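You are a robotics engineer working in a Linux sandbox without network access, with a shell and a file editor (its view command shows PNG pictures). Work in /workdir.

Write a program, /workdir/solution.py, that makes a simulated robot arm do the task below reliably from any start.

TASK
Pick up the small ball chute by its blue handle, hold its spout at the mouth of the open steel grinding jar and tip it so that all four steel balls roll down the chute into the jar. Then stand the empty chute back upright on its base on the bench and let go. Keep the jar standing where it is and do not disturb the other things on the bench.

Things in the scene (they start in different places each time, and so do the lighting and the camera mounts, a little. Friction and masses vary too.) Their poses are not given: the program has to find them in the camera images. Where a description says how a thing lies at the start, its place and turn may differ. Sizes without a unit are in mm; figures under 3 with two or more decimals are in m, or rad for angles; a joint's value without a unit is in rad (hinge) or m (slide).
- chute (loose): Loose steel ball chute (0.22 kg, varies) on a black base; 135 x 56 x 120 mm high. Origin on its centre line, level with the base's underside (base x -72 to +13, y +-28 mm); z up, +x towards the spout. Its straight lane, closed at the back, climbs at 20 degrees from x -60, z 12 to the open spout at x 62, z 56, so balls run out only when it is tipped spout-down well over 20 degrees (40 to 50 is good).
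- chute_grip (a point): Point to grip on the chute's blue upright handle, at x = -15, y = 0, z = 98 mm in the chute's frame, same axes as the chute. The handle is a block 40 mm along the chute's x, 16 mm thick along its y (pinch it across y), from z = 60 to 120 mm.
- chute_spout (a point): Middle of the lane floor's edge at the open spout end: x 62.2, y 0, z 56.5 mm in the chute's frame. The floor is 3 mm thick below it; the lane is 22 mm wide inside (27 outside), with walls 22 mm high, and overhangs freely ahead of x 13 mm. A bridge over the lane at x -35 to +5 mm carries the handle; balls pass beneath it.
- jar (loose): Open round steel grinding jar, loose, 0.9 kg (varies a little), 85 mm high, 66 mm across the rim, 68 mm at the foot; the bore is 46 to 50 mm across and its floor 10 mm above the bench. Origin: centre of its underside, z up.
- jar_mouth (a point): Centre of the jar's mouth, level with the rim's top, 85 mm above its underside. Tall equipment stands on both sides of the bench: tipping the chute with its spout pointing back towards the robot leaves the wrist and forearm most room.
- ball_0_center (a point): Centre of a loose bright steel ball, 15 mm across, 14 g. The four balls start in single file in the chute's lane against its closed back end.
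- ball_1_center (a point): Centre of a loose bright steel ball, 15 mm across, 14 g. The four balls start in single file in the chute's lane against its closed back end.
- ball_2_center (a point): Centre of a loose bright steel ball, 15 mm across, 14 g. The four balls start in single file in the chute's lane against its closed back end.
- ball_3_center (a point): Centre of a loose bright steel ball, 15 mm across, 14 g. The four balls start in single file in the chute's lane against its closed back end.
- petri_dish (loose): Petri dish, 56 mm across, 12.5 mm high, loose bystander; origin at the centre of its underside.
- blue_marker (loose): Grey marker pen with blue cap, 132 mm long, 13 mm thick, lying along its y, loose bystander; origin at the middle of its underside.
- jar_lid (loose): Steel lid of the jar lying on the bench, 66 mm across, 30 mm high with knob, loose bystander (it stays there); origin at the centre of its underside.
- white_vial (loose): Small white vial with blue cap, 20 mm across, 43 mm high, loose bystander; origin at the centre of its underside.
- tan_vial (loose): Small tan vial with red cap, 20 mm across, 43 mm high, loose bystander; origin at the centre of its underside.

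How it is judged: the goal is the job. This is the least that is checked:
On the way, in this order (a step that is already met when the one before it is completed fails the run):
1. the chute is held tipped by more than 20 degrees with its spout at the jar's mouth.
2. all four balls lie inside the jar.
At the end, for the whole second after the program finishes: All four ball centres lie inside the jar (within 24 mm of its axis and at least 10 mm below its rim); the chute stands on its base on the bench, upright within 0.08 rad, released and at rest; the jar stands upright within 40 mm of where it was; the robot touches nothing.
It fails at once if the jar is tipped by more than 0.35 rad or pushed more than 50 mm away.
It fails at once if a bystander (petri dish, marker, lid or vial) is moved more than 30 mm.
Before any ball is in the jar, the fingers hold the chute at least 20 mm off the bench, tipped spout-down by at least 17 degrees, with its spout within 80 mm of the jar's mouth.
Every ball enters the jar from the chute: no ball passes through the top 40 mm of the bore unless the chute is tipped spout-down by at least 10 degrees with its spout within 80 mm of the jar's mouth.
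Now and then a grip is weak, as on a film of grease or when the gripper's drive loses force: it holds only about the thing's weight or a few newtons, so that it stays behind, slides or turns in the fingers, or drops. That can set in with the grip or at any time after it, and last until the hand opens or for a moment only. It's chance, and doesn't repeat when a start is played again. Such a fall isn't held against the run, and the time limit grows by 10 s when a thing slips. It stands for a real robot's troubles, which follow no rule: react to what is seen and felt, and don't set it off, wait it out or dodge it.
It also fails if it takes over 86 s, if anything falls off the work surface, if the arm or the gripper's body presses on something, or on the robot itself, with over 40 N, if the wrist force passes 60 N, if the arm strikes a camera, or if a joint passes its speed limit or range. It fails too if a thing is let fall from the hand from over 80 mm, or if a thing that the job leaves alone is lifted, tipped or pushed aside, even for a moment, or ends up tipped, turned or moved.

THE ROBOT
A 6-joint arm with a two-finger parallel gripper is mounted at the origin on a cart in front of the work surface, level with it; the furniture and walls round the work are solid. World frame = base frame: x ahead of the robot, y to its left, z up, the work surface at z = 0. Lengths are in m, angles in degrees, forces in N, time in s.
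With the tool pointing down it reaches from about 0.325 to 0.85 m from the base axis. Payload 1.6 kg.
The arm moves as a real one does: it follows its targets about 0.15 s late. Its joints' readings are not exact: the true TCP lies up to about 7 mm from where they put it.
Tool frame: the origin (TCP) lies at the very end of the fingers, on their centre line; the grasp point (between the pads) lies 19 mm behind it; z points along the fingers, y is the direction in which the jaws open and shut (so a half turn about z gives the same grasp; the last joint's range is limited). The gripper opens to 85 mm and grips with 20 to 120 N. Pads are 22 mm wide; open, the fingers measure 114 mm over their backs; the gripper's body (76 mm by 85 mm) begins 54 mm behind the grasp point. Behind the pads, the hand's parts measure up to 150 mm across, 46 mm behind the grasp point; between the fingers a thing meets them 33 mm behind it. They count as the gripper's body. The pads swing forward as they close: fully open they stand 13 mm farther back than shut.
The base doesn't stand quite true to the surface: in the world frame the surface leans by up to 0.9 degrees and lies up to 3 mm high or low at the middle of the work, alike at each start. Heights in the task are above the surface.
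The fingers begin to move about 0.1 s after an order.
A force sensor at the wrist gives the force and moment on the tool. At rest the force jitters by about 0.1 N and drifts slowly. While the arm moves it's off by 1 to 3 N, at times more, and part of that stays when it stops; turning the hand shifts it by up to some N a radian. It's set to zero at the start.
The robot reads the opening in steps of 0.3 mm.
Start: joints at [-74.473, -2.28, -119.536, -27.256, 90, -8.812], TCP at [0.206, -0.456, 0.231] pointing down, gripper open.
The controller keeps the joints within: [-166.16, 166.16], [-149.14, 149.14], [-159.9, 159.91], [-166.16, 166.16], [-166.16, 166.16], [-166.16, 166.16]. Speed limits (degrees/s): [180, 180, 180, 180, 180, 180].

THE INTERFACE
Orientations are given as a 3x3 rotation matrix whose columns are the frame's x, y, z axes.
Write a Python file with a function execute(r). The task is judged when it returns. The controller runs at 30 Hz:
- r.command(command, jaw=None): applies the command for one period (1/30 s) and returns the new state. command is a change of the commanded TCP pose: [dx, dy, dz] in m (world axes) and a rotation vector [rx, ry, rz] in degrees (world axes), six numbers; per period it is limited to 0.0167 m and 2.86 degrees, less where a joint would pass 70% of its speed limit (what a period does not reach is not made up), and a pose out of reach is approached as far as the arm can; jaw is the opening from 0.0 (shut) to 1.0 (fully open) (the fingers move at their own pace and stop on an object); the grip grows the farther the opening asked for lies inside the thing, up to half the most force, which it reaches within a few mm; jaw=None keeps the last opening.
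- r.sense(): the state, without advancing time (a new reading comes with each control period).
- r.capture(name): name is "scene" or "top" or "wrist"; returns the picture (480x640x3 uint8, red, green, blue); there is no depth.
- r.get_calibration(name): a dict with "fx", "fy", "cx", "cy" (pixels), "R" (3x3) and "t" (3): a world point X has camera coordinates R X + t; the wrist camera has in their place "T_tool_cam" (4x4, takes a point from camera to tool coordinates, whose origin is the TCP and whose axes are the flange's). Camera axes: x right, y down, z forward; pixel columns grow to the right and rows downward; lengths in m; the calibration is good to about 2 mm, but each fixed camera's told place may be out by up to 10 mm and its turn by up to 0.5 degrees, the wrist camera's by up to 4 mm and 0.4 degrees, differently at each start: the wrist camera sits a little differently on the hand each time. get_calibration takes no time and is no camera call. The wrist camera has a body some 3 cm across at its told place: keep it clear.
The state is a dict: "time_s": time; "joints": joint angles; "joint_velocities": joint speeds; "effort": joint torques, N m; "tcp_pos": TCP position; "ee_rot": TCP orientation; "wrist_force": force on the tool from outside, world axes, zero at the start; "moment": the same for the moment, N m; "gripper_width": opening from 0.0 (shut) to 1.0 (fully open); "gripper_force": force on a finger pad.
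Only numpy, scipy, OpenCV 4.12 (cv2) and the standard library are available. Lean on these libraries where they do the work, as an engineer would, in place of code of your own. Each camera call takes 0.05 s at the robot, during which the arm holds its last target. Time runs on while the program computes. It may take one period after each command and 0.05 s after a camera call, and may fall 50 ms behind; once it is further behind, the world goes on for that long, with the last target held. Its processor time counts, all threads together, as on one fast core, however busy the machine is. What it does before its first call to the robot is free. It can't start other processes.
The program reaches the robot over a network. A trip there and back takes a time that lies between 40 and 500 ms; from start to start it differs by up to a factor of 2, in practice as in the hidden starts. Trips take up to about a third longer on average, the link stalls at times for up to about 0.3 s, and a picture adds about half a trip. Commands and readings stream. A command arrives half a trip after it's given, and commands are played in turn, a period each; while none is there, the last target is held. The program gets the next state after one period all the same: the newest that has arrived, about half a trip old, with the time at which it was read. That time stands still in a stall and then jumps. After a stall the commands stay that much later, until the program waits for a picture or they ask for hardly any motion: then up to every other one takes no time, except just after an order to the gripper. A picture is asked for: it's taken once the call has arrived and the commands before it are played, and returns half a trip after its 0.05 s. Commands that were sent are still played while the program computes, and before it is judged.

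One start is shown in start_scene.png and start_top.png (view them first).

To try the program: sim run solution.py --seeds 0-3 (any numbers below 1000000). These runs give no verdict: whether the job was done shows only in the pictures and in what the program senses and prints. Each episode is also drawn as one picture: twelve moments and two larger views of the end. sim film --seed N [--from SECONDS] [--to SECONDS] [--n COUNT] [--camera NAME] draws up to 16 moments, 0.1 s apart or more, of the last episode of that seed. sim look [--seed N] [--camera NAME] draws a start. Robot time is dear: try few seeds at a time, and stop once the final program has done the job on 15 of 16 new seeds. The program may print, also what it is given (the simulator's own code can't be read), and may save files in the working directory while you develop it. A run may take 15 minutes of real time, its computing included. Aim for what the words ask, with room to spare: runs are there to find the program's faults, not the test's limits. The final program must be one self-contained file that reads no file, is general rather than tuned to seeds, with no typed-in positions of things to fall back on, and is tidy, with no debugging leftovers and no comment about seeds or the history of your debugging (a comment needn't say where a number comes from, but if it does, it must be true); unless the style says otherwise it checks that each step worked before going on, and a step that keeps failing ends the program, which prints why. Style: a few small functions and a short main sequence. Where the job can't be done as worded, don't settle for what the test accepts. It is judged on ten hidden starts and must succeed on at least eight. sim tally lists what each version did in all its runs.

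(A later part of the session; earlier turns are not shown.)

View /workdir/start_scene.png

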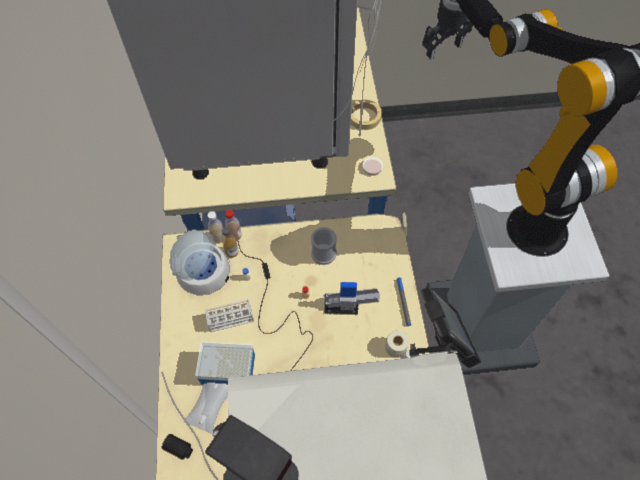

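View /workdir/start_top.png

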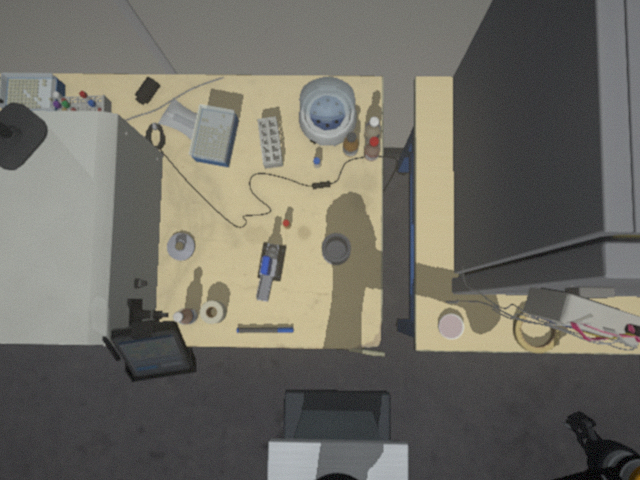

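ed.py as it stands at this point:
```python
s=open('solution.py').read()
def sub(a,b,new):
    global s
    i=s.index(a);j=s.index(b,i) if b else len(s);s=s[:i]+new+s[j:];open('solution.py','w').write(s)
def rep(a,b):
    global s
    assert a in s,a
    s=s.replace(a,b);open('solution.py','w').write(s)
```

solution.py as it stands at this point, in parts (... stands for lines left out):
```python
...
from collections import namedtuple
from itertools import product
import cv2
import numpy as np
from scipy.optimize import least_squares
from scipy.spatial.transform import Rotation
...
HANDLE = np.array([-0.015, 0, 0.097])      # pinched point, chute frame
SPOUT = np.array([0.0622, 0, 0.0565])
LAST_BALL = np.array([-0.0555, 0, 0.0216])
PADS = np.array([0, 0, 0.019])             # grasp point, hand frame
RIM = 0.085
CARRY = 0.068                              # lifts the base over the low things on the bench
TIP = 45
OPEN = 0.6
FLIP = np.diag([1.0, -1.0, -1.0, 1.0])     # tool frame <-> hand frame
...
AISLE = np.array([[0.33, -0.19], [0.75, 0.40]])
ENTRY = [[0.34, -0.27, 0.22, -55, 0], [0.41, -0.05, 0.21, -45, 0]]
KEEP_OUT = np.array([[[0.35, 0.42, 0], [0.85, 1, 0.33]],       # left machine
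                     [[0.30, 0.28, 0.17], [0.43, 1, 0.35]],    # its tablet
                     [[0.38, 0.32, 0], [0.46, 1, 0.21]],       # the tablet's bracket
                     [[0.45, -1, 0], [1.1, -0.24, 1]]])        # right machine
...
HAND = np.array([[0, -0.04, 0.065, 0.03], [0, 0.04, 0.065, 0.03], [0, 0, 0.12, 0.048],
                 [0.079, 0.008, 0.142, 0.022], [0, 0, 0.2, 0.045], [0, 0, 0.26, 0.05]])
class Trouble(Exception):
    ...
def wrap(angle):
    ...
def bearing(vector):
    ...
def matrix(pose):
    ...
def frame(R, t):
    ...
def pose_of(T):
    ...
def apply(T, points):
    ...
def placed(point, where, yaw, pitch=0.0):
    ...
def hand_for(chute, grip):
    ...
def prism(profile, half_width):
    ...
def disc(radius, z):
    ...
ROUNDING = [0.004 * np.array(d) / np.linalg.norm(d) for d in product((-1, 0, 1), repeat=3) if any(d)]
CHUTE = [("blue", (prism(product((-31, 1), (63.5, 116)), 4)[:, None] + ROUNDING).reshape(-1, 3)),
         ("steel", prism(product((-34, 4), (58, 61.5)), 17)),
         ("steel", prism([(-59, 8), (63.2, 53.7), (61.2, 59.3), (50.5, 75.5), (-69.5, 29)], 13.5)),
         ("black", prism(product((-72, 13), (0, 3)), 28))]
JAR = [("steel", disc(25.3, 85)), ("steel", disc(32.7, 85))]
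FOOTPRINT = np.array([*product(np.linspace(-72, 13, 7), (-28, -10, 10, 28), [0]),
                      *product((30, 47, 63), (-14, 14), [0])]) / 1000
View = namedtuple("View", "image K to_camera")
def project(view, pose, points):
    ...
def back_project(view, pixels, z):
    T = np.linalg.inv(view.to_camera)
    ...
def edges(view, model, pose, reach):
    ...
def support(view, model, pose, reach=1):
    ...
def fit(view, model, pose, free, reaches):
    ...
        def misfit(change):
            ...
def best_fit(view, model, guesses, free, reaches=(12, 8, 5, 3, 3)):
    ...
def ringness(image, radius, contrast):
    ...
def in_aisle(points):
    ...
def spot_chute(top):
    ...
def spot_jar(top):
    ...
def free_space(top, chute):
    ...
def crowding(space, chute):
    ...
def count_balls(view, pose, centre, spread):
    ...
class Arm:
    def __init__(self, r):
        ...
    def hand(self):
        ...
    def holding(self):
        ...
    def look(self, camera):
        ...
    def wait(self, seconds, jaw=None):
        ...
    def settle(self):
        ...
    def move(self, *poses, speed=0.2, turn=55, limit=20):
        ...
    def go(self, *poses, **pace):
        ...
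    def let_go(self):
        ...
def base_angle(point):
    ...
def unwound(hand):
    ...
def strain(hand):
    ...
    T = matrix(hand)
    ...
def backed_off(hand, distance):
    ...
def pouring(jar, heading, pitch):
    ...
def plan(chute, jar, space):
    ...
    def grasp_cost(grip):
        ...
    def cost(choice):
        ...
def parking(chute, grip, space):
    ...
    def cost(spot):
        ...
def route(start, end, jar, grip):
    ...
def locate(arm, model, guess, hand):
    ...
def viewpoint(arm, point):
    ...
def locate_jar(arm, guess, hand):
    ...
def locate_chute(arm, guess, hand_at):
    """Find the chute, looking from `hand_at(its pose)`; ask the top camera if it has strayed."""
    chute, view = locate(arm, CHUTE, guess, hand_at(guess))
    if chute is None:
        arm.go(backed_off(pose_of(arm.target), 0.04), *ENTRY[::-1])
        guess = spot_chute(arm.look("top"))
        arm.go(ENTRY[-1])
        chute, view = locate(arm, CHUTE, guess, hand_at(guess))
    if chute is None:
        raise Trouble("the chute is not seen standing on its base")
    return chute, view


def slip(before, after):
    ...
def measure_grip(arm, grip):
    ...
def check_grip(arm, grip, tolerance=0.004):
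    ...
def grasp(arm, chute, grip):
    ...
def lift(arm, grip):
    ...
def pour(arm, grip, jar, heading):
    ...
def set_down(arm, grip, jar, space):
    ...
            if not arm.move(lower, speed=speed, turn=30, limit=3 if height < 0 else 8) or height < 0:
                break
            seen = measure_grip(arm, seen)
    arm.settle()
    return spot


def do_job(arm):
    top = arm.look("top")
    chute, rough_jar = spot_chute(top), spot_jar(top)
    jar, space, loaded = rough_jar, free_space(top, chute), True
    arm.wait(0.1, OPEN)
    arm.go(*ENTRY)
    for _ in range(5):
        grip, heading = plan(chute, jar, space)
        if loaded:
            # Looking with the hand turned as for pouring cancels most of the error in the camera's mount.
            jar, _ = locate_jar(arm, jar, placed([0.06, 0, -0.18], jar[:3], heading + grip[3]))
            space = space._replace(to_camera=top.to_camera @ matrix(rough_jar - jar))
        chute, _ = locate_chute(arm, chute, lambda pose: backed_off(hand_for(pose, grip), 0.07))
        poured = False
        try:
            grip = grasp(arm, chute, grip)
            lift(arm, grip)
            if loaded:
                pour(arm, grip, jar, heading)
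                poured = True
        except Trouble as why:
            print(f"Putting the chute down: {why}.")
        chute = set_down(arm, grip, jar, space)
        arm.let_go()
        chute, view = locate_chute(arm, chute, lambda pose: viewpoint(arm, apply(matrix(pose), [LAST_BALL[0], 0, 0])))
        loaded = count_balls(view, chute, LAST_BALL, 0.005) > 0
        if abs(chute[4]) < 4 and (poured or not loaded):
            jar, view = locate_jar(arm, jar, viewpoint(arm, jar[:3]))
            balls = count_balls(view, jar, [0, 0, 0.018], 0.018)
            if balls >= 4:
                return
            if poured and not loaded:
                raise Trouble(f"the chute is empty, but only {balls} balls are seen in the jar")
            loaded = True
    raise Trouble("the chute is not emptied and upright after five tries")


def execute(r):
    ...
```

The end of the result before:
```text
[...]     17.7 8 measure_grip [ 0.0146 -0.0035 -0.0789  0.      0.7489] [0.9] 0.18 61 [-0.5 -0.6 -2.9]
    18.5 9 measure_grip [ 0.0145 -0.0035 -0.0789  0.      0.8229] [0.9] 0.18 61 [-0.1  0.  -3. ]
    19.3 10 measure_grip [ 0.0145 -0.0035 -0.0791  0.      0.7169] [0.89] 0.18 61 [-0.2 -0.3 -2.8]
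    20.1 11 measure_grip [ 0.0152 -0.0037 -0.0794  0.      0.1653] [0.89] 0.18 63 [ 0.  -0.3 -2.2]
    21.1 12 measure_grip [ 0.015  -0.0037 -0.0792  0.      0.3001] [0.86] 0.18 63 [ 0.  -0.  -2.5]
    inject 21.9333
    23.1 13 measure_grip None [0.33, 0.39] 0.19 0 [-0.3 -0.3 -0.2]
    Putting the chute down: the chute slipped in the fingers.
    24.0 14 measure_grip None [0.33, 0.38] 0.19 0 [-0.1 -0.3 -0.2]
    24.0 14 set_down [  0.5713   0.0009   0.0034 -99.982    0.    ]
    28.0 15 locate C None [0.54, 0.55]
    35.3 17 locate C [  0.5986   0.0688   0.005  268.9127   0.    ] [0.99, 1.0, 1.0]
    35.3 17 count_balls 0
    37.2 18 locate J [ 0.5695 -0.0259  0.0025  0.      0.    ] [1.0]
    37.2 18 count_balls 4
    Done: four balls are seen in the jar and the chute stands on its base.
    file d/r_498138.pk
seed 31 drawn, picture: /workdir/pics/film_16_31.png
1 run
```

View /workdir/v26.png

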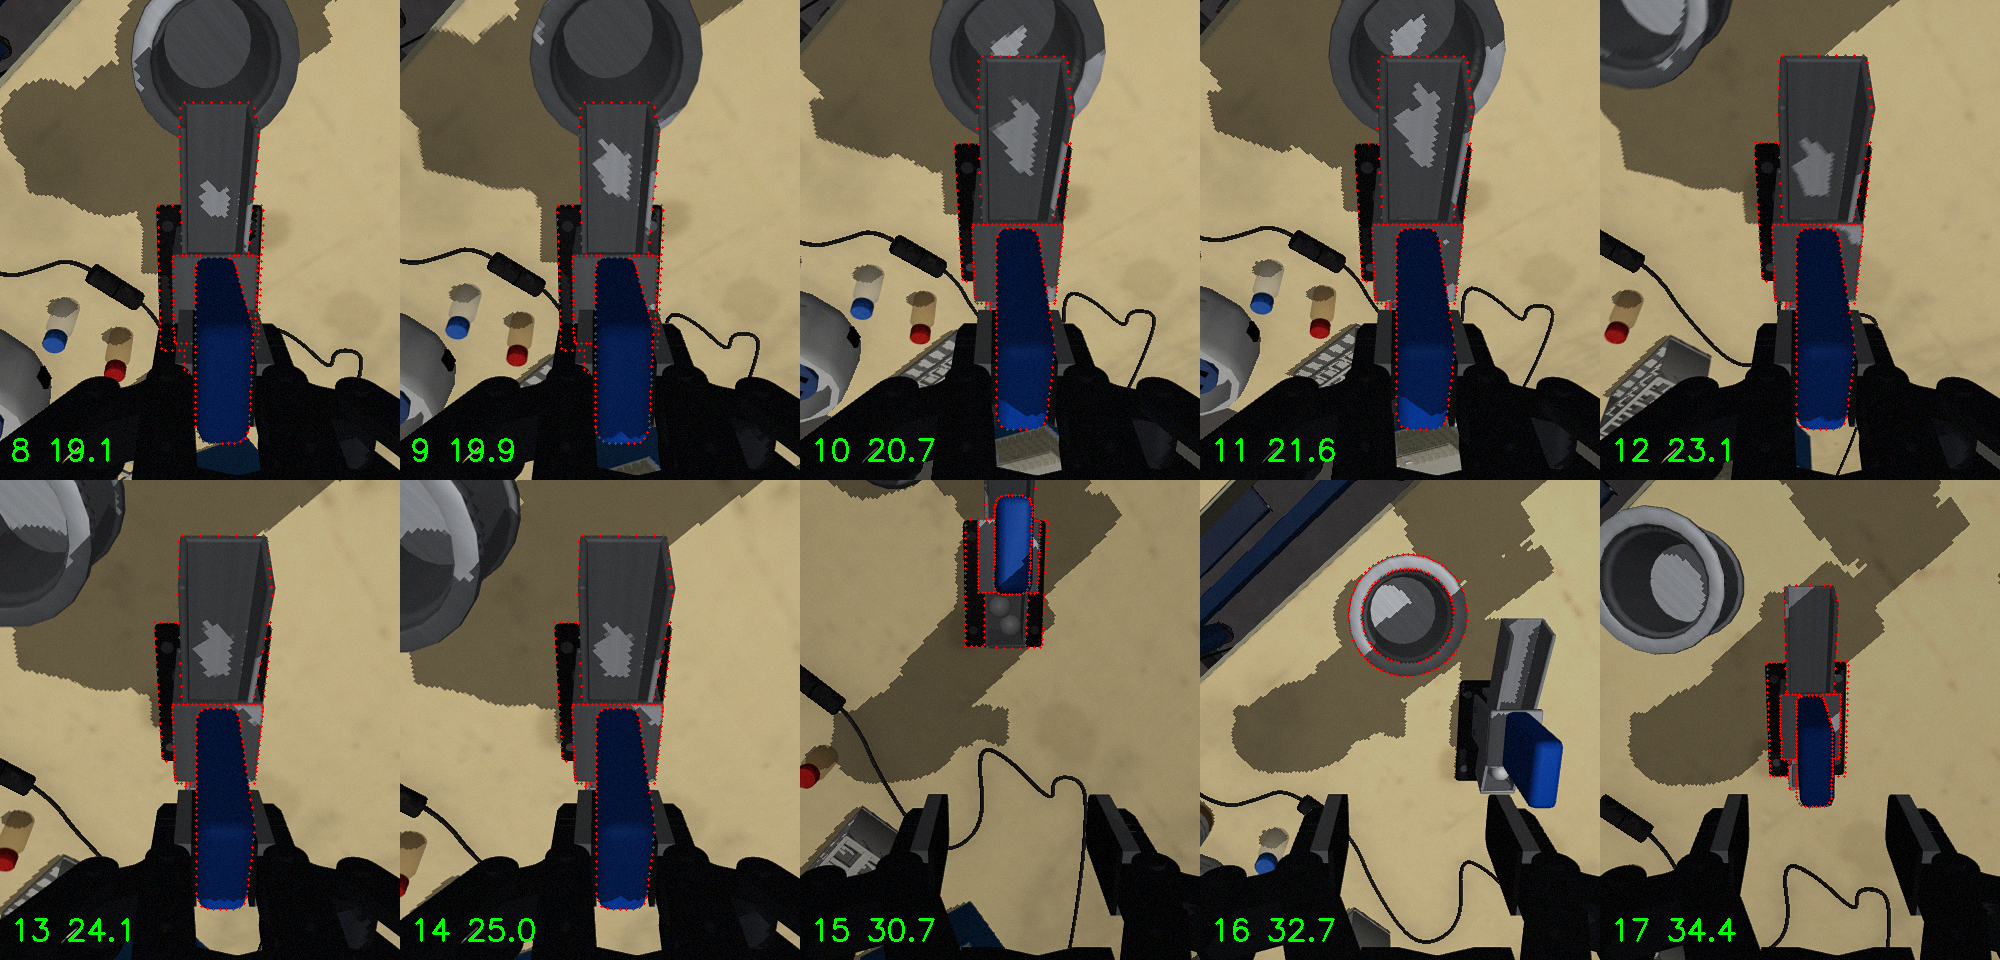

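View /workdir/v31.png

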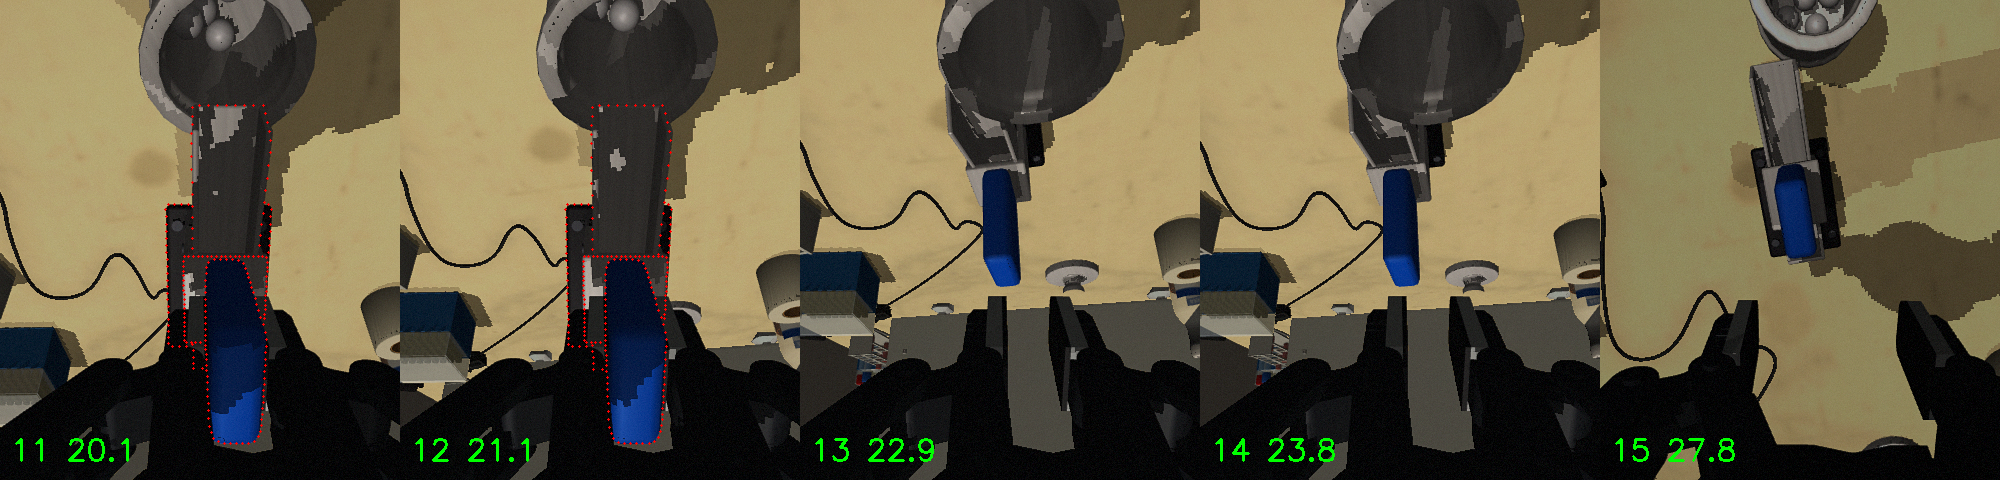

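```bash
cd /workdir; python3 - <<'E'
from ed import *
sub('        poured = False\n        try:','        loaded = count_balls','''        chute, poured = handle_chute(arm, chute, grip, jar, space, heading if loaded else None)
        chute, view = locate_chute(arm, chute, lambda pose: viewpoint(arm, apply(matrix(pose), [LAST_BALL[0], 0, 0])))
''')
rep('def do_job(arm):','''def handle_chute(arm, chute, grip, jar, space, heading):
    """Pick the chute up, pour if a heading is given, and put it down, early if anything goes wrong.
    Return where it should now stand and whether the pour ran to its end."""
    poured = False
    try:
        grip = grasp(arm, chute, grip)
        lift(arm, grip)
        if heading is not None:
            pour(arm, grip, jar, heading)
            poured = True
    except Trouble as why:
        print(f"Putting the chute down at {arm.state['time_s']:.0f} s: {why}.")
    chute = set_down(arm, grip, jar, space)
    arm.let_go()
    return chute, poured


def do_job(arm):''')
rep('''    if chute is None:
        arm.go(backed''','''    if chute is None:
        print("The chute is not where expected: looking for it from the top.")
        arm.go(backed''')
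E
cat solution.py; sim run solution.py --seeds 1000-1005
```

```text
"""Pour the four balls from the chute into the jar, then stand the chute back on the bench.

A pose is [x, y, z, yaw, pitch] in m and degrees; positive pitch dips the x axis.
The hand's frame is the tool's, turned so that z points up the fingers; x points to the wrist camera.
A grip is the chute's pose in the hand's frame.
"""
from collections import namedtuple
from itertools import product

import cv2
import numpy as np
from scipy.optimize import least_squares
from scipy.spatial.transform import Rotation

cv2.setNumThreads(1)

HANDLE = np.array([-0.015, 0, 0.097])      # pinched point, chute frame
SPOUT = np.array([0.0622, 0, 0.0565])
LAST_BALL = np.array([-0.0555, 0, 0.0216])
PADS = np.array([0, 0, 0.019])             # grasp point, hand frame
RIM = 0.085
CARRY = 0.068                              # lifts the base over the low things on the bench
TIP = 45
OPEN = 0.6
FLIP = np.diag([1.0, -1.0, -1.0, 1.0])     # tool frame <-> hand frame

# The fixed workcell: the aisle between the tall equipment, hand poses leading into it, and keep-out boxes.
AISLE = np.array([[0.33, -0.19], [0.75, 0.40]])
ENTRY = [[0.34, -0.27, 0.22, -55, 0], [0.41, -0.05, 0.21, -45, 0]]
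KEEP_OUT = np.array([[[0.35, 0.42, 0], [0.85, 1, 0.33]],       # left machine
                     [[0.30, 0.28, 0.17], [0.43, 1, 0.35]],    # its tablet
                     [[0.38, 0.32, 0], [0.46, 1, 0.21]],       # the tablet's bracket
                     [[0.45, -1, 0], [1.1, -0.24, 1]]])        # right machine
# Spheres (x, y, z, radius) round the knuckles, the gripper's body, the camera and the wrist, hand frame.
HAND = np.array([[0, -0.04, 0.065, 0.03], [0, 0.04, 0.065, 0.03], [0, 0, 0.12, 0.048],
                 [0.079, 0.008, 0.142, 0.022], [0, 0, 0.2, 0.045], [0, 0, 0.26, 0.05]])


class Trouble(Exception):
    """A step did not work."""


# ---------------------------------------------------------------- geometry

def wrap(angle):
    return (angle + 180) % 360 - 180


def bearing(vector):
    return np.degrees(np.arctan2(vector[1], vector[0]))


def matrix(pose):
    (cy, cp), (sy, sp) = np.cos(np.radians(pose[3:])), np.sin(np.radians(pose[3:]))
    return np.array([[cy * cp, -sy, cy * sp, pose[0]], [sy * cp, cy, sy * sp, pose[1]],
                     [-sp, 0, cp, pose[2]], [0, 0, 0, 1]])


def frame(R, t):
    return np.vstack([np.c_[R, t], [0, 0, 0, 1]])


def pose_of(T):
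    return np.r_[T[:3, 3], bearing(T[:, 0]), -np.degrees(np.arcsin(T[2, 0]))]


def apply(T, points):
    return np.asarray(points) @ T[:3, :3].T + T[:3, 3]


def placed(point, where, yaw, pitch=0.0):
    """The pose that puts a thing's own point at a given place."""
    return np.r_[where - apply(matrix([0, 0, 0, yaw, pitch]), point), yaw, pitch]


def hand_for(chute, grip):
    return pose_of(matrix(chute) @ np.linalg.inv(matrix(grip)))


def prism(profile, half_width):
    return np.array([(x, y, z) for x, z in profile for y in (-half_width, half_width)]) / 1000


def disc(radius, z):
    turn = np.linspace(0, 2 * np.pi, 36, endpoint=False)
    return np.c_[radius * np.cos(turn), radius * np.sin(turn), np.full(36, z)] / 1000


# Models are lists of coloured convex parts, each hiding the later ones when seen from above.
ROUNDING = [0.004 * np.array(d) / np.linalg.norm(d) for d in product((-1, 0, 1), repeat=3) if any(d)]
CHUTE = [("blue", (prism(product((-31, 1), (63.5, 116)), 4)[:, None] + ROUNDING).reshape(-1, 3)),
         ("steel", prism(product((-34, 4), (58, 61.5)), 17)),
         ("steel", prism([(-59, 8), (63.2, 53.7), (61.2, 59.3), (50.5, 75.5), (-69.5, 29)], 13.5)),
         ("black", prism(product((-72, 13), (0, 3)), 28))]
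JAR = [("steel", disc(25.3, 85)), ("steel", disc(32.7, 85))]
FOOTPRINT = np.array([*product(np.linspace(-72, 13, 7), (-28, -10, 10, 28), [0]),
                      *product((30, 47, 63), (-14, 14), [0])]) / 1000


# ---------------------------------------------------------------- vision

View = namedtuple("View", "image K to_camera")


def project(view, pose, points):
    p = apply(view.to_camera @ matrix(pose), points) @ view.K.T
    return p[:, :2] / p[:, 2:]


def back_project(view, pixels, z):
    T = np.linalg.inv(view.to_camera)
    rays = np.c_[pixels, np.ones(len(pixels))] @ (T[:3, :3] @ np.linalg.inv(view.K)).T
    return T[:3, 3] + rays * (z - T[2, 3]) / rays[:, 2:]


def edges(view, model, pose, reach):
    """For each part: the points of its visible outline, their pixels and outward normals,
    and the edge strength up to `reach` pixels either way along the normals."""
    outlines = []
    for colour, corners in model:
        flat = project(view, pose, corners).astype(np.float32)
        ring = cv2.convexHull(flat, returnPoints=False)[:, 0]
        ring = np.append(ring, ring[0])
        sides = np.diff(flat[ring], axis=0)
        lengths = np.linalg.norm(sides, axis=1)
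        along = np.append(0, np.cumsum(lengths))
        at = (np.arange(72) + 0.5) / 72 * along[-1]
        points = np.column_stack([np.interp(at, along, c) for c in corners[ring].T])
        normals = (sides[:, ::-1] * [1, -1] / lengths[:, None])[np.searchsorted(along, at) - 1]
        pixels = project(view, pose, points)
        seen = ((pixels > 2) & (pixels < [637, 477])).all(axis=1)
        for outline, outward in outlines:
            seen &= (pixels @ outward.T - (outline * outward).sum(axis=1)).max(axis=1) > 2
        outlines.append((pixels, normals))
        lines = pixels[:, None] + normals[:, None] * np.arange(-reach - 1, reach + 2)[:, None]
        values = cv2.remap(view.image, lines.astype(np.float32), None, cv2.INTER_LINEAR,
                           borderMode=cv2.BORDER_REPLICATE)
        step = (values[:, 2:] - values[:, :-2]) / values.mean(axis=1, keepdims=True)
        strength = {"blue": step[..., 0] - step[..., 2], "black": step.mean(axis=2),
                    "steel": np.linalg.norm(step, axis=2)}[colour]
        yield points[seen], pixels[seen], normals[seen], strength[seen]


def support(view, model, pose, reach=1):
    """The share of the model's outline that lies on edges of the picture."""
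    return np.mean([np.clip(strength.max(axis=1) / 0.2, 0, 1).sum() / max(len(strength), 10)
                    for *_, strength in edges(view, model, pose, reach)])


def fit(view, model, pose, free, reaches):
    """Adjust the `free` entries of a pose until the model's outline lies on the picture's edges."""
    pose = np.array(pose, float)
    basis = np.diag([0.001, 0.001, 0.001, 1, 1])[free]
    for reach in reaches:
        points, pixels, normals, strength = map(np.concatenate, zip(*edges(view, model, pose, reach)))
        offsets = np.arange(-reach, reach + 1)
        peak = offsets[(strength * np.exp(-(offsets / reach) ** 2)).argmax(axis=1)]
        weight = np.maximum(strength, 1e-3) ** 2 * (abs(offsets - peak[:, None]) <= 1)
        found = weight @ offsets / weight.sum(axis=1)
        trust = np.clip(strength.max(axis=1) / 0.3, 0, 1)

        def misfit(change):
            shift = ((project(view, pose + change @ basis, points) - pixels) * normals).sum(axis=1)
            return np.append(trust * (shift - found), 0.05 * reach * change)

        pose += least_squares(misfit, np.zeros(len(free)), loss="cauchy", f_scale=reach / 3,
                              x_scale=4, max_nfev=8).x @ basis
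    return pose


def best_fit(view, model, guesses, free, reaches=(12, 8, 5, 3, 3)):
    """Fit from the most promising guesses; return the best pose and its support."""
    guesses = sorted(guesses, key=lambda guess: -support(view, model, guess, reaches[0] // 2))
    poses = [fit(view, model, guess, free, reaches) for guess in guesses[:3]]
    scores = [support(view, model, pose) for pose in poses]
    return poses[np.argmax(scores)], max(scores)


def ringness(image, radius, contrast):
    """For each pixel, how fully a circular edge of this radius runs round it (at most 1)."""
    gx, gy = (cv2.Sobel(cv2.log(image), -1, *order, ksize=1) for order in ((1, 0), (0, 1)))
    scale = np.maximum((gx * gx + gy * gy).sum(axis=2), contrast ** 2)
    v, u = np.mgrid[-20:21, -20:21]
    band, twice = np.exp(-(np.hypot(u, v) - radius) ** 2), 2 * np.arctan2(v, u)
    return (cv2.filter2D((gx * gx - gy * gy).sum(axis=2) / scale, -1, band * np.cos(twice))
            + cv2.filter2D((2 * gx * gy).sum(axis=2) / scale, -1, band * np.sin(twice))) / band.sum()


def in_aisle(points):
    return points[((points[:, :2] > AISLE[0]) & (points[:, :2] < AISLE[1])).all(axis=1)]


def spot_chute(top):
    """Rough pose of the chute: the blue patch around which its model fits best."""
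    blue = top.image[..., 2] > 1.4 * top.image[..., 0]
    _, _, stats, centres = cv2.connectedComponentsWithStats(blue.astype(np.uint8))
    spots = in_aisle(back_project(top, centres[1:][stats[1:, cv2.CC_STAT_AREA] > 40], HANDLE[2]))
    if not len(spots):
        raise Trouble("the top camera sees no chute")
    guesses = [placed(HANDLE, spot, yaw) for spot in spots for yaw in range(0, 360, 15)]
    return best_fit(top, CHUTE, guesses, [0, 1, 3], (3, 2))[0]


def spot_jar(top):
    """Rough pose of the jar: the best pair of concentric circles of its rim's size."""
    scale = top.K[0, 0] / (np.linalg.inv(top.to_camera)[2, 3] - RIM)
    score = np.minimum(*(ringness(top.image, radius * scale, 0.15) for radius in (0.024, 0.033)))
    rows, columns = np.nonzero(score > 0.3)
    spots = in_aisle(back_project(top, np.c_[columns, rows][np.argsort(-score[rows, columns])], RIM))
    if not len(spots):
        raise Trouble("the top camera sees no jar")
    return np.r_[spots[0, :2], 0, 0, 0]


def free_space(top, chute):
    """A top view whose pixels hold the distance to the nearest clutter or bench edge."""
    (u0, v0), (u1, v1) = np.sort(project(top, np.zeros(5), np.c_[AISLE, [0, 0]]), axis=0).astype(int)
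    red, green, blue = cv2.split(top.image)
    lit = abs(top.image / np.median(top.image[v0:v1, u0:u1], axis=(0, 1)) - 1).max(axis=2) < 0.1
    shaded = (green > 1.14 * blue) & (red < 1.25 * green)
    thin_and_dark = green < 0.75 * cv2.morphologyEx(green, cv2.MORPH_CLOSE, np.ones((7, 7)))
    bare = ((lit | shaded) & ~thin_and_dark).astype(np.uint8)
    for _, corners in CHUTE:
        outline = cv2.convexHull(project(top, chute, corners).round().astype(np.int32))
        cv2.polylines(cv2.fillConvexPoly(bare, outline, 1), [outline], True, 1, 9)
    bare |= cv2.boxFilter(bare, -1, (5, 5), normalize=False) > 20
    metres_per_pixel = (AISLE[1, 1] - AISLE[0, 1]) / (u1 - u0)
    return top._replace(image=cv2.distanceTransform(bare, cv2.DIST_L2, 5) * metres_per_pixel)


def crowding(space, chute):
    """Zero where the chute would stand with bare bench all round it, over 1 where it would touch something."""
    u, v = np.clip(project(space, chute, FOOTPRINT).round().astype(int), 0, [639, 479]).T
    nearness = np.maximum(1 - space.image[v, u] / 0.025, 0)
    return nearness.max() + 3 * nearness.mean()


def count_balls(view, pose, centre, spread):
    """How many balls (round shaded patches, less blue than the steel about them) lie near a point of a thing."""
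    scale = view.K[0, 0] / apply(view.to_camera @ matrix(pose), centre)[2]
    patch = cv2.warpAffine(view.image, np.c_[np.eye(2), 60 - project(view, pose, [centre])[0].round()], (121, 121),
                           borderMode=cv2.BORDER_REPLICATE)
    patch = cv2.GaussianBlur(patch, (0, 0), 0.7)
    tint, around = (cv2.GaussianBlur(np.log(patch[..., 1] / patch[..., 2]), (0, 0), size * scale)
                    for size in (0.003, 0.005))
    score = (ringness(patch, 0.0068 * scale, 0.01) + ringness(patch, 0.0045 * scale, 0.01) / 2
             + np.clip(15 * (tint - around), -0.2, 0.2))
    score *= cv2.circle(np.zeros_like(score), (60, 60), round(spread * scale), 1, -1)
    count = 0
    while score.max() > 0.8:
        cv2.circle(score, cv2.minMaxLoc(score)[3], round(0.011 * scale), 0, -1)
        count += 1
    return count


# ---------------------------------------------------------------- the arm

class Arm:
    def __init__(self, r):
        self.r = r
        self.state = r.sense()
        self.target = self.hand()

    def hand(self):
        return frame(self.state["ee_rot"], self.state["tcp_pos"]) @ FLIP

    def holding(self):
        return 0.14 < self.state["gripper_width"] < 0.26

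    def look(self, camera):
        """A smoothed picture, lifted off black so that ratios of its values are steady."""
        image = cv2.GaussianBlur(self.r.capture(camera).astype(np.float32), (0, 0), 0.7) + 20
        self.state, cal = self.r.sense(), self.r.get_calibration(camera)
        K = np.array([[cal["fx"], 0, cal["cx"]], [0, cal["fy"], cal["cy"]], [0, 0, 1]])
        if camera == "wrist":
            return View(image, K, np.linalg.inv(self.hand() @ FLIP @ cal["T_tool_cam"]))
        return View(image, K, frame(cal["R"], cal["t"]))

    def wait(self, seconds, jaw=None):
        for _ in range(round(seconds * 30)):
            self.state = self.r.command(np.zeros(6), jaw)

    def settle(self):
        """Wait until the arm is still, and take up the pose that it reports."""
        self.wait(0.4)
        for _ in range(15):
            if abs(self.state["joint_velocities"]).max() < 0.5:
                break
            self.wait(0.1)
        self.target = self.hand()

    def move(self, *poses, speed=0.2, turn=55, limit=20):
        """Glide through hand poses, always turning the way that the last joint's range allows.
        Stop and return False if the wrist force changes by `limit` or the fingers lose the handle."""
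        path = np.array([pose_of(self.target), *poses])
        path[:, 3] = unwound(path.T)
        legs = np.diff(path, axis=0)
        times = np.append(0, np.cumsum(1e-6 + np.maximum(np.linalg.norm(legs[:, :3], axis=1) / speed,
                                                         np.linalg.norm(legs[:, 3:], axis=1) / turn)))
        force, held = self.state["wrist_force"], self.holding()
        for phase in np.linspace(0, np.pi, int(30 * times[-1]) + 7)[1:]:
            goal = matrix([np.interp(times[-1] * (1 - np.cos(phase)) / 2, times, entry) for entry in path.T])
            spin = Rotation.from_matrix(goal[:3, :3] @ self.target[:3, :3].T).as_rotvec(degrees=True)
            self.state = self.r.command(np.r_[goal[:3, 3] - self.target[:3, 3], spin])
            self.target = goal
            if np.linalg.norm(self.state["wrist_force"] - force) > limit or (held and not self.holding()):
                return False
        return True

    def go(self, *poses, **pace):
        if not self.move(*poses, **pace):
            raise Trouble("the hand ran into something or lost the chute")

    def let_go(self):
        """Open the fingers and draw them back off the handle."""
        self.wait(0.8, OPEN)
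        if self.state["gripper_width"] < OPEN - 0.1:
            self.wait(0.6)
        back = backed_off(pose_of(self.target), 0.06)
        self.move(back, np.r_[back[:2], max(back[2], 0.19), back[3], 0], speed=0.15, limit=np.inf)


# ---------------------------------------------------------------- planning

def base_angle(point):
    """Angle of the first joint when the wrist is over this point."""
    return bearing(point) - np.degrees(np.arcsin(0.0766 / np.hypot(point[0], point[1])))


def unwound(hand):
    """The hand's yaw, counted so that turning between two such yaws stays within the last joint's range."""
    return base_angle(hand) + wrap(hand[3] - base_angle(hand))


def strain(hand):
    """Zero for a hand pose with room to spare from the keep-out boxes and in the elbow and the last joint."""
    T = matrix(hand)
    wrist = apply(T, [0, 0, 0.222])
    across = matrix([0, 0, 0, base_angle(wrist), 0])[:3, 1]
    link = np.cross(across, T[:3, 2])
    link /= np.linalg.norm(link)
    joint4 = wrist - 0.203 * link
    centres = np.vstack([apply(T, HAND[:, :3]), wrist - 0.1 * link, joint4, joint4 - 0.13 * across])[:, None]
    distances = np.linalg.norm(centres - np.clip(centres, KEEP_OUT[:, 0], KEEP_OUT[:, 1]), axis=2).min(axis=1)
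    gap = (distances - np.r_[HAND[:, 3], 0.04, 0.045, 0.055]).min()
    span = np.linalg.norm(joint4 - 0.0766 * across - [0, 0, 0.244])
    joint6 = bearing(link @ T[:3, :2])
    excess = [(0.04 - gap) / 0.02, (abs(joint6) - 154) / 3, (0.22 - span) / 0.02, (span - 0.66) / 0.01]
    return (np.maximum(excess, 0) ** 2).sum()


def backed_off(hand, distance):
    return pose_of(matrix(hand) @ matrix([0, 0, distance, 0, 0]))


def pouring(jar, heading, pitch):
    """Chute pose with the spout just over the near half of the jar's mouth."""
    height = np.interp(pitch, [0, 18, TIP], [CARRY + SPOUT[2], RIM + 0.012, RIM + 0.008])
    return placed(SPOUT, apply(matrix([*jar[:3], heading, 0]), [-0.011, 0, height]), heading, pitch)


def plan(chute, jar, space):
    """Choose the grip and the heading to pour in: easy on the arm, over bare bench, with little turning."""
    def grasp_cost(grip):
        hand = hand_for(chute, grip)
        return 3 * max(strain(hand), strain(backed_off(hand, 0.07))) + abs(grip[4]) / 20

    def cost(choice):
        (picking, grip), heading = choice
        ready, beside = (placed([back, 0, 0], jar[:3], heading) for back in (0.075, 0.135))
        hands = [hand_for(pose, grip) for pose in (chute, beside, pouring(jar, heading, TIP))]
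        return (picking + 3 * sum(map(strain, hands[1:])) + crowding(space, beside) + 2 * crowding(space, ready)
                + abs(unwound(hands[1]) - unwound(hands[0])) / 180 + abs(wrap(heading - bearing(jar - chute))) / 120)

    grips = [placed(HANDLE, PADS, yaw, lean) for yaw in (0, 180) for lean in (-24, -12, 0, 12, 24)]
    (_, grip), heading = min(product(zip(map(grasp_cost, grips), grips), range(0, 360, 10)), key=cost)
    if max(strain(hand_for(pose, grip)) for pose in (chute, pouring(jar, heading, TIP))) > 6:
        raise Trouble("the arm has no room to pick up and tip the chute")
    return grip, heading


def parking(chute, grip, space):
    """The clear place nearest to a standing pose of the chute, without turning it."""
    spots = [chute + [*step, 0, 0, 0] for step in product(np.linspace(-0.18, 0.18, 25), repeat=2)]

    def cost(spot):
        return np.linalg.norm(spot - chute) + 0.6 * crowding(space, spot)

    return min(sorted(spots, key=cost)[:60], key=lambda spot: cost(spot) + 0.05 * strain(hand_for(spot, grip)))


def route(start, end, jar, grip):
    """Hand poses that carry the chute upright round the jar, from over `start` to over `end`."""
    a, b = (apply(matrix(pose), HANDLE) - jar[:3] for pose in (start, end))
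    turn = unwound(hand_for(end, grip)) - unwound(hand_for(start, grip))
    height = CARRY + HANDLE[2]
    steps = np.linspace([max(np.hypot(*a[:2]), 0.115), bearing(a), max(a[2], height), start[3]],
                        [max(np.hypot(*b[:2]), 0.115), bearing(a) + wrap(bearing(b) - bearing(a)), height,
                         start[3] + turn], 12)
    return [hand_for(placed(HANDLE, apply(matrix([*jar[:3], around, 0]), [distance, 0, z]), yaw), grip)
            for distance, around, z, yaw in steps]


# ---------------------------------------------------------------- steps

def locate(arm, model, guess, hand):
    """Look closely from a hand pose; return the thing's pose, or None if it does not stand there, and the view."""
    arm.go(hand)
    arm.settle()
    view = arm.look("wrist")
    guesses = [guess + [*step, 0, 0, 0] for step in product(np.linspace(-0.028, 0.028, 9), repeat=2)]
    pose, score = best_fit(view, model, guesses, [0, 1, 2, 3] if model is CHUTE else [0, 1, 2])
    if model is CHUTE:
        handle = apply(matrix(pose), HANDLE)
        guesses = [placed(HANDLE + [shift, 0, 0], handle, pose[3], pitch)
                   for shift in (-0.008, 0, 0.008) for pitch in range(-24, 25, 4)]
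        propped, better = best_fit(view, model, guesses, [0, 1, 2, 3, 4])
        if better > score:
            pose, score = propped, better
    return (pose if score > 0.8 and abs(pose[2]) < 0.04 else None), view


def viewpoint(arm, point):
    """An easy hand pose from which the camera looks down on a point of the bench."""
    now = pose_of(arm.target)
    hands = [placed([0.06, 0, -0.175], point, now[3] + turn) for turn in range(0, 360, 20)]
    return min(hands, key=lambda hand: strain(hand) + abs(unwound(hand) - unwound(now)) / 180)


def locate_jar(arm, guess, hand):
    for shift in (0, 0.02):
        jar, view = locate(arm, JAR, guess, hand + [shift, 0, shift, 0, 0])
        if jar is not None:
            return jar, view
    raise Trouble("the jar does not stand where it was seen")


def locate_chute(arm, guess, hand_at):
    """Find the chute, looking from `hand_at(its pose)`; ask the top camera if it has strayed."""
    chute, view = locate(arm, CHUTE, guess, hand_at(guess))
    if chute is None:
        print("The chute is not where expected: looking for it from the top.")
        arm.go(backed_off(pose_of(arm.target), 0.04), *ENTRY[::-1])
        guess = spot_chute(arm.look("top"))
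        arm.go(ENTRY[-1])
        chute, view = locate(arm, CHUTE, guess, hand_at(guess))
    if chute is None:
        raise Trouble("the chute is not seen standing on its base")
    return chute, view


def slip(before, after):
    """How far the chute has moved in the fingers between two grips."""
    return np.linalg.norm(apply(matrix(after) - matrix(before), [SPOUT, np.zeros(3)]), axis=1).max()


def measure_grip(arm, grip):
    """See how the chute sits in the fingers; None if it is not there."""
    view = arm.look("wrist")
    if not arm.holding():
        return None
    view = view._replace(to_camera=view.to_camera @ arm.hand())
    seen, score = best_fit(view, CHUTE, [grip], [0, 1, 2, 4], (10, 5, 3, 3))
    if score < 0.75 or slip(grip, seen) > 0.004:
        pinch = apply(matrix(grip), HANDLE)
        hanging = grip[4] - pose_of(arm.hand() @ matrix(grip))[4]
        guesses = [placed(HANDLE + [0, 0, slide], [0, pinch[1], PADS[2]], grip[3], pitch)
                   for slide in np.arange(0, 0.036, 0.005)
                   for pitch in np.arange(min(grip[4], hanging) - 6, max(grip[4], hanging) + 7, 3)]
        seen, score = max((seen, score), best_fit(view, CHUTE, guesses, [0, 1, 2, 4]), key=lambda found: found[1])
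    return seen if score > 0.75 or arm.state["gripper_force"] > 1 else None


def check_grip(arm, grip, tolerance=0.004):
    seen = measure_grip(arm, grip)
    if seen is None or slip(grip, seen) > tolerance:
        raise Trouble("the chute slipped in the fingers")


def grasp(arm, chute, grip):
    """Pinch the handle and return the grip as seen."""
    hand = hand_for(chute, grip)
    arm.go(backed_off(hand, 0.055))
    arm.go(hand, speed=0.07, limit=10)
    arm.settle()
    arm.wait(1.0, 0.0)
    grip = measure_grip(arm, grip)
    if grip is None:
        raise Trouble("the fingers missed the handle")
    return grip


def lift(arm, grip):
    start = pose_of(arm.target)
    for height in (0.015, CARRY):
        arm.go(start + [0, 0, height, 0, 0], speed=0.08)
        arm.wait(0.3)
        check_grip(arm, grip, 0.003)


def pour(arm, grip, jar, heading):
    """Carry the chute to the jar and tip it about its spout, checking the grip after every stretch."""
    path = route(pose_of(arm.target @ matrix(grip)), pouring(jar, heading, 0), jar, grip)
    for stretch in (path[:6], path[6:]):
        arm.go(*stretch, speed=0.15)
        check_grip(arm, grip)
    arm.go(*(hand_for(pouring(jar, heading, pitch), grip) for pitch in (0, 8, 16)), speed=0.08, turn=25, limit=8)
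    arm.settle()
    for pitch in (21, 26, 31, 38, TIP):
        check_grip(arm, grip)
        arm.go(hand_for(pouring(jar, heading, pitch), grip), turn=14, limit=8)
    arm.wait(0.8)
    check_grip(arm, grip)


def set_down(arm, grip, jar, space):
    """Stand the chute on the bench however it now sits in the fingers; return where it should be."""
    arm.settle()
    seen = measure_grip(arm, grip)
    chute = pose_of(arm.target @ matrix(grip if seen is None else seen))
    spot = placed(HANDLE, np.r_[apply(matrix(chute), HANDLE)[:2], jar[2] + HANDLE[2]], chute[3])
    if seen is None or chute[2] < jar[2] + 0.005:
        return spot
    if chute[2] > jar[2] + 0.03 or abs(chute[4]) > 6:
        spot = parking(spot, seen, space)
        path = route(chute, spot, jar, seen)
        arm.move(pose_of(arm.target) + [0, 0, 0.008, 0, 0], *path, speed=0.15, turn=45)
        seen = measure_grip(arm, seen)
    for height, speed in ((0.03, 0.07), (0.011, 0.05), (-0.01, 0.008)):
        if seen is None:
            break
        chute = pose_of(arm.target @ matrix(seen))
        if chute[2] > spot[2] + height:
            lower = hand_for(spot + [0, 0, height, 0, np.clip(chute[4], -3, 3)], seen)
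            if not arm.move(lower, speed=speed, turn=30, limit=3 if height < 0 else 8) or height < 0:
                break
            seen = measure_grip(arm, seen)
    arm.settle()
    return spot


def handle_chute(arm, chute, grip, jar, space, heading):
    """Pick the chute up, pour if a heading is given, and put it down, early if anything goes wrong.
    Return where it should now stand and whether the pour ran to its end."""
    poured = False
    try:
        grip = grasp(arm, chute, grip)
        lift(arm, grip)
        if heading is not None:
            pour(arm, grip, jar, heading)
            poured = True
    except Trouble as why:
        print(f"Putting the chute down at {arm.state['time_s']:.0f} s: {why}.")
    chute = set_down(arm, grip, jar, space)
    arm.let_go()
    return chute, poured


def do_job(arm):
    top = arm.look("top")
    chute, rough_jar = spot_chute(top), spot_jar(top)
    jar, space, loaded = rough_jar, free_space(top, chute), True
    arm.wait(0.1, OPEN)
    arm.go(*ENTRY)
    for _ in range(5):
        grip, heading = plan(chute, jar, space)
        if loaded:
            # Looking with the hand turned as for pouring cancels most of the error in the camera's mount.
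            jar, _ = locate_jar(arm, jar, placed([0.06, 0, -0.18], jar[:3], heading + grip[3]))
            space = space._replace(to_camera=top.to_camera @ matrix(rough_jar - jar))
        chute, _ = locate_chute(arm, chute, lambda pose: backed_off(hand_for(pose, grip), 0.07))
        chute, poured = handle_chute(arm, chute, grip, jar, space, heading if loaded else None)
        chute, view = locate_chute(arm, chute, lambda pose: viewpoint(arm, apply(matrix(pose), [LAST_BALL[0], 0, 0])))
        loaded = count_balls(view, chute, LAST_BALL, 0.005) > 0
        if abs(chute[4]) < 4 and (poured or not loaded):
            jar, view = locate_jar(arm, jar, viewpoint(arm, jar[:3]))
            balls = count_balls(view, jar, [0, 0, 0.018], 0.018)
            if balls >= 4:
                return
            if poured and not loaded:
                raise Trouble(f"the chute is empty, but only {balls} balls are seen in the jar")
            loaded = True
    raise Trouble("the chute is not emptied and upright after five tries")


def execute(r):
    try:
        do_job(Arm(r))
        print("Done: four balls are seen in the jar and the chute stands on its base.")
    except Trouble as why:
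        print(f"Stopped: {why}.")
seed 1000: ran (34.77 s, 0.84 s of it while the program computed)
  peaks (forces smoothed over 0.04 s; joint_speed as a share of its limit): {'wrist_N': 12.25, 'joint_speed': 0.62}
  printed:
    Done: four balls are seen in the jar and the chute stands on its base.
seed 1001: ran (35.55 s, 0.83 s of it while the program computed)
  peaks (forces smoothed over 0.04 s; joint_speed as a share of its limit): {'wrist_N': 18.31, 'joint_speed': 0.7}
  printed:
    Done: four balls are seen in the jar and the chute stands on its base.
seed 1002: ran (35.42 s, 0.85 s of it while the program computed)
  peaks (forces smoothed over 0.04 s; joint_speed as a share of its limit): {'wrist_N': 15.8, 'joint_speed': 0.44}
  printed:
    Done: four balls are seen in the jar and the chute stands on its base.
seed 1003: ran (35.05 s, 0.83 s of it while the program computed)
  peaks (forces smoothed over 0.04 s; joint_speed as a share of its limit): {'wrist_N': 21.01, 'joint_speed': 0.7}
  printed:
    Stopped: the chute is empty, but only 2 balls are seen in the jar.
seed 1004: ran (34.83 s, 0.82 s of it while the program computed)
  peaks (forces smoothed over 0.04 s; joint_speed as a share of its limit): {'wrist_N': 15.42, 'joint_speed': 0.43}
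  printed:
    Stopped: the chute is empty, but only 3 balls are seen in the jar.
seed 1005: ran (48.98 s, 1.63 s of it while the program computed)
  peaks (forces smoothed over 0.04 s; joint_speed as a share of its limit): {'wrist_N': 13.79, 'joint_speed': 0.59}
  printed:
    Putting the chute down at 12 s: the chute slipped in the fingers.
    Stopped: the chute is empty, but only 3 balls are seen in the jar.
seed 1000 drawn, picture: /workdir/pics/film_22_1000.png
seed 1001 drawn, picture: /workdir/pics/film_22_1001.png
seed 1002 drawn, picture: /workdir/pics/film_22_1002.png
seed 1003 drawn, picture: /workdir/pics/film_22_1003.png
seed 1004 drawn, picture: /workdir/pics/film_22_1004.png
seed 1005 drawn, picture: /workdir/pics/film_22_1005.png
6 run
```

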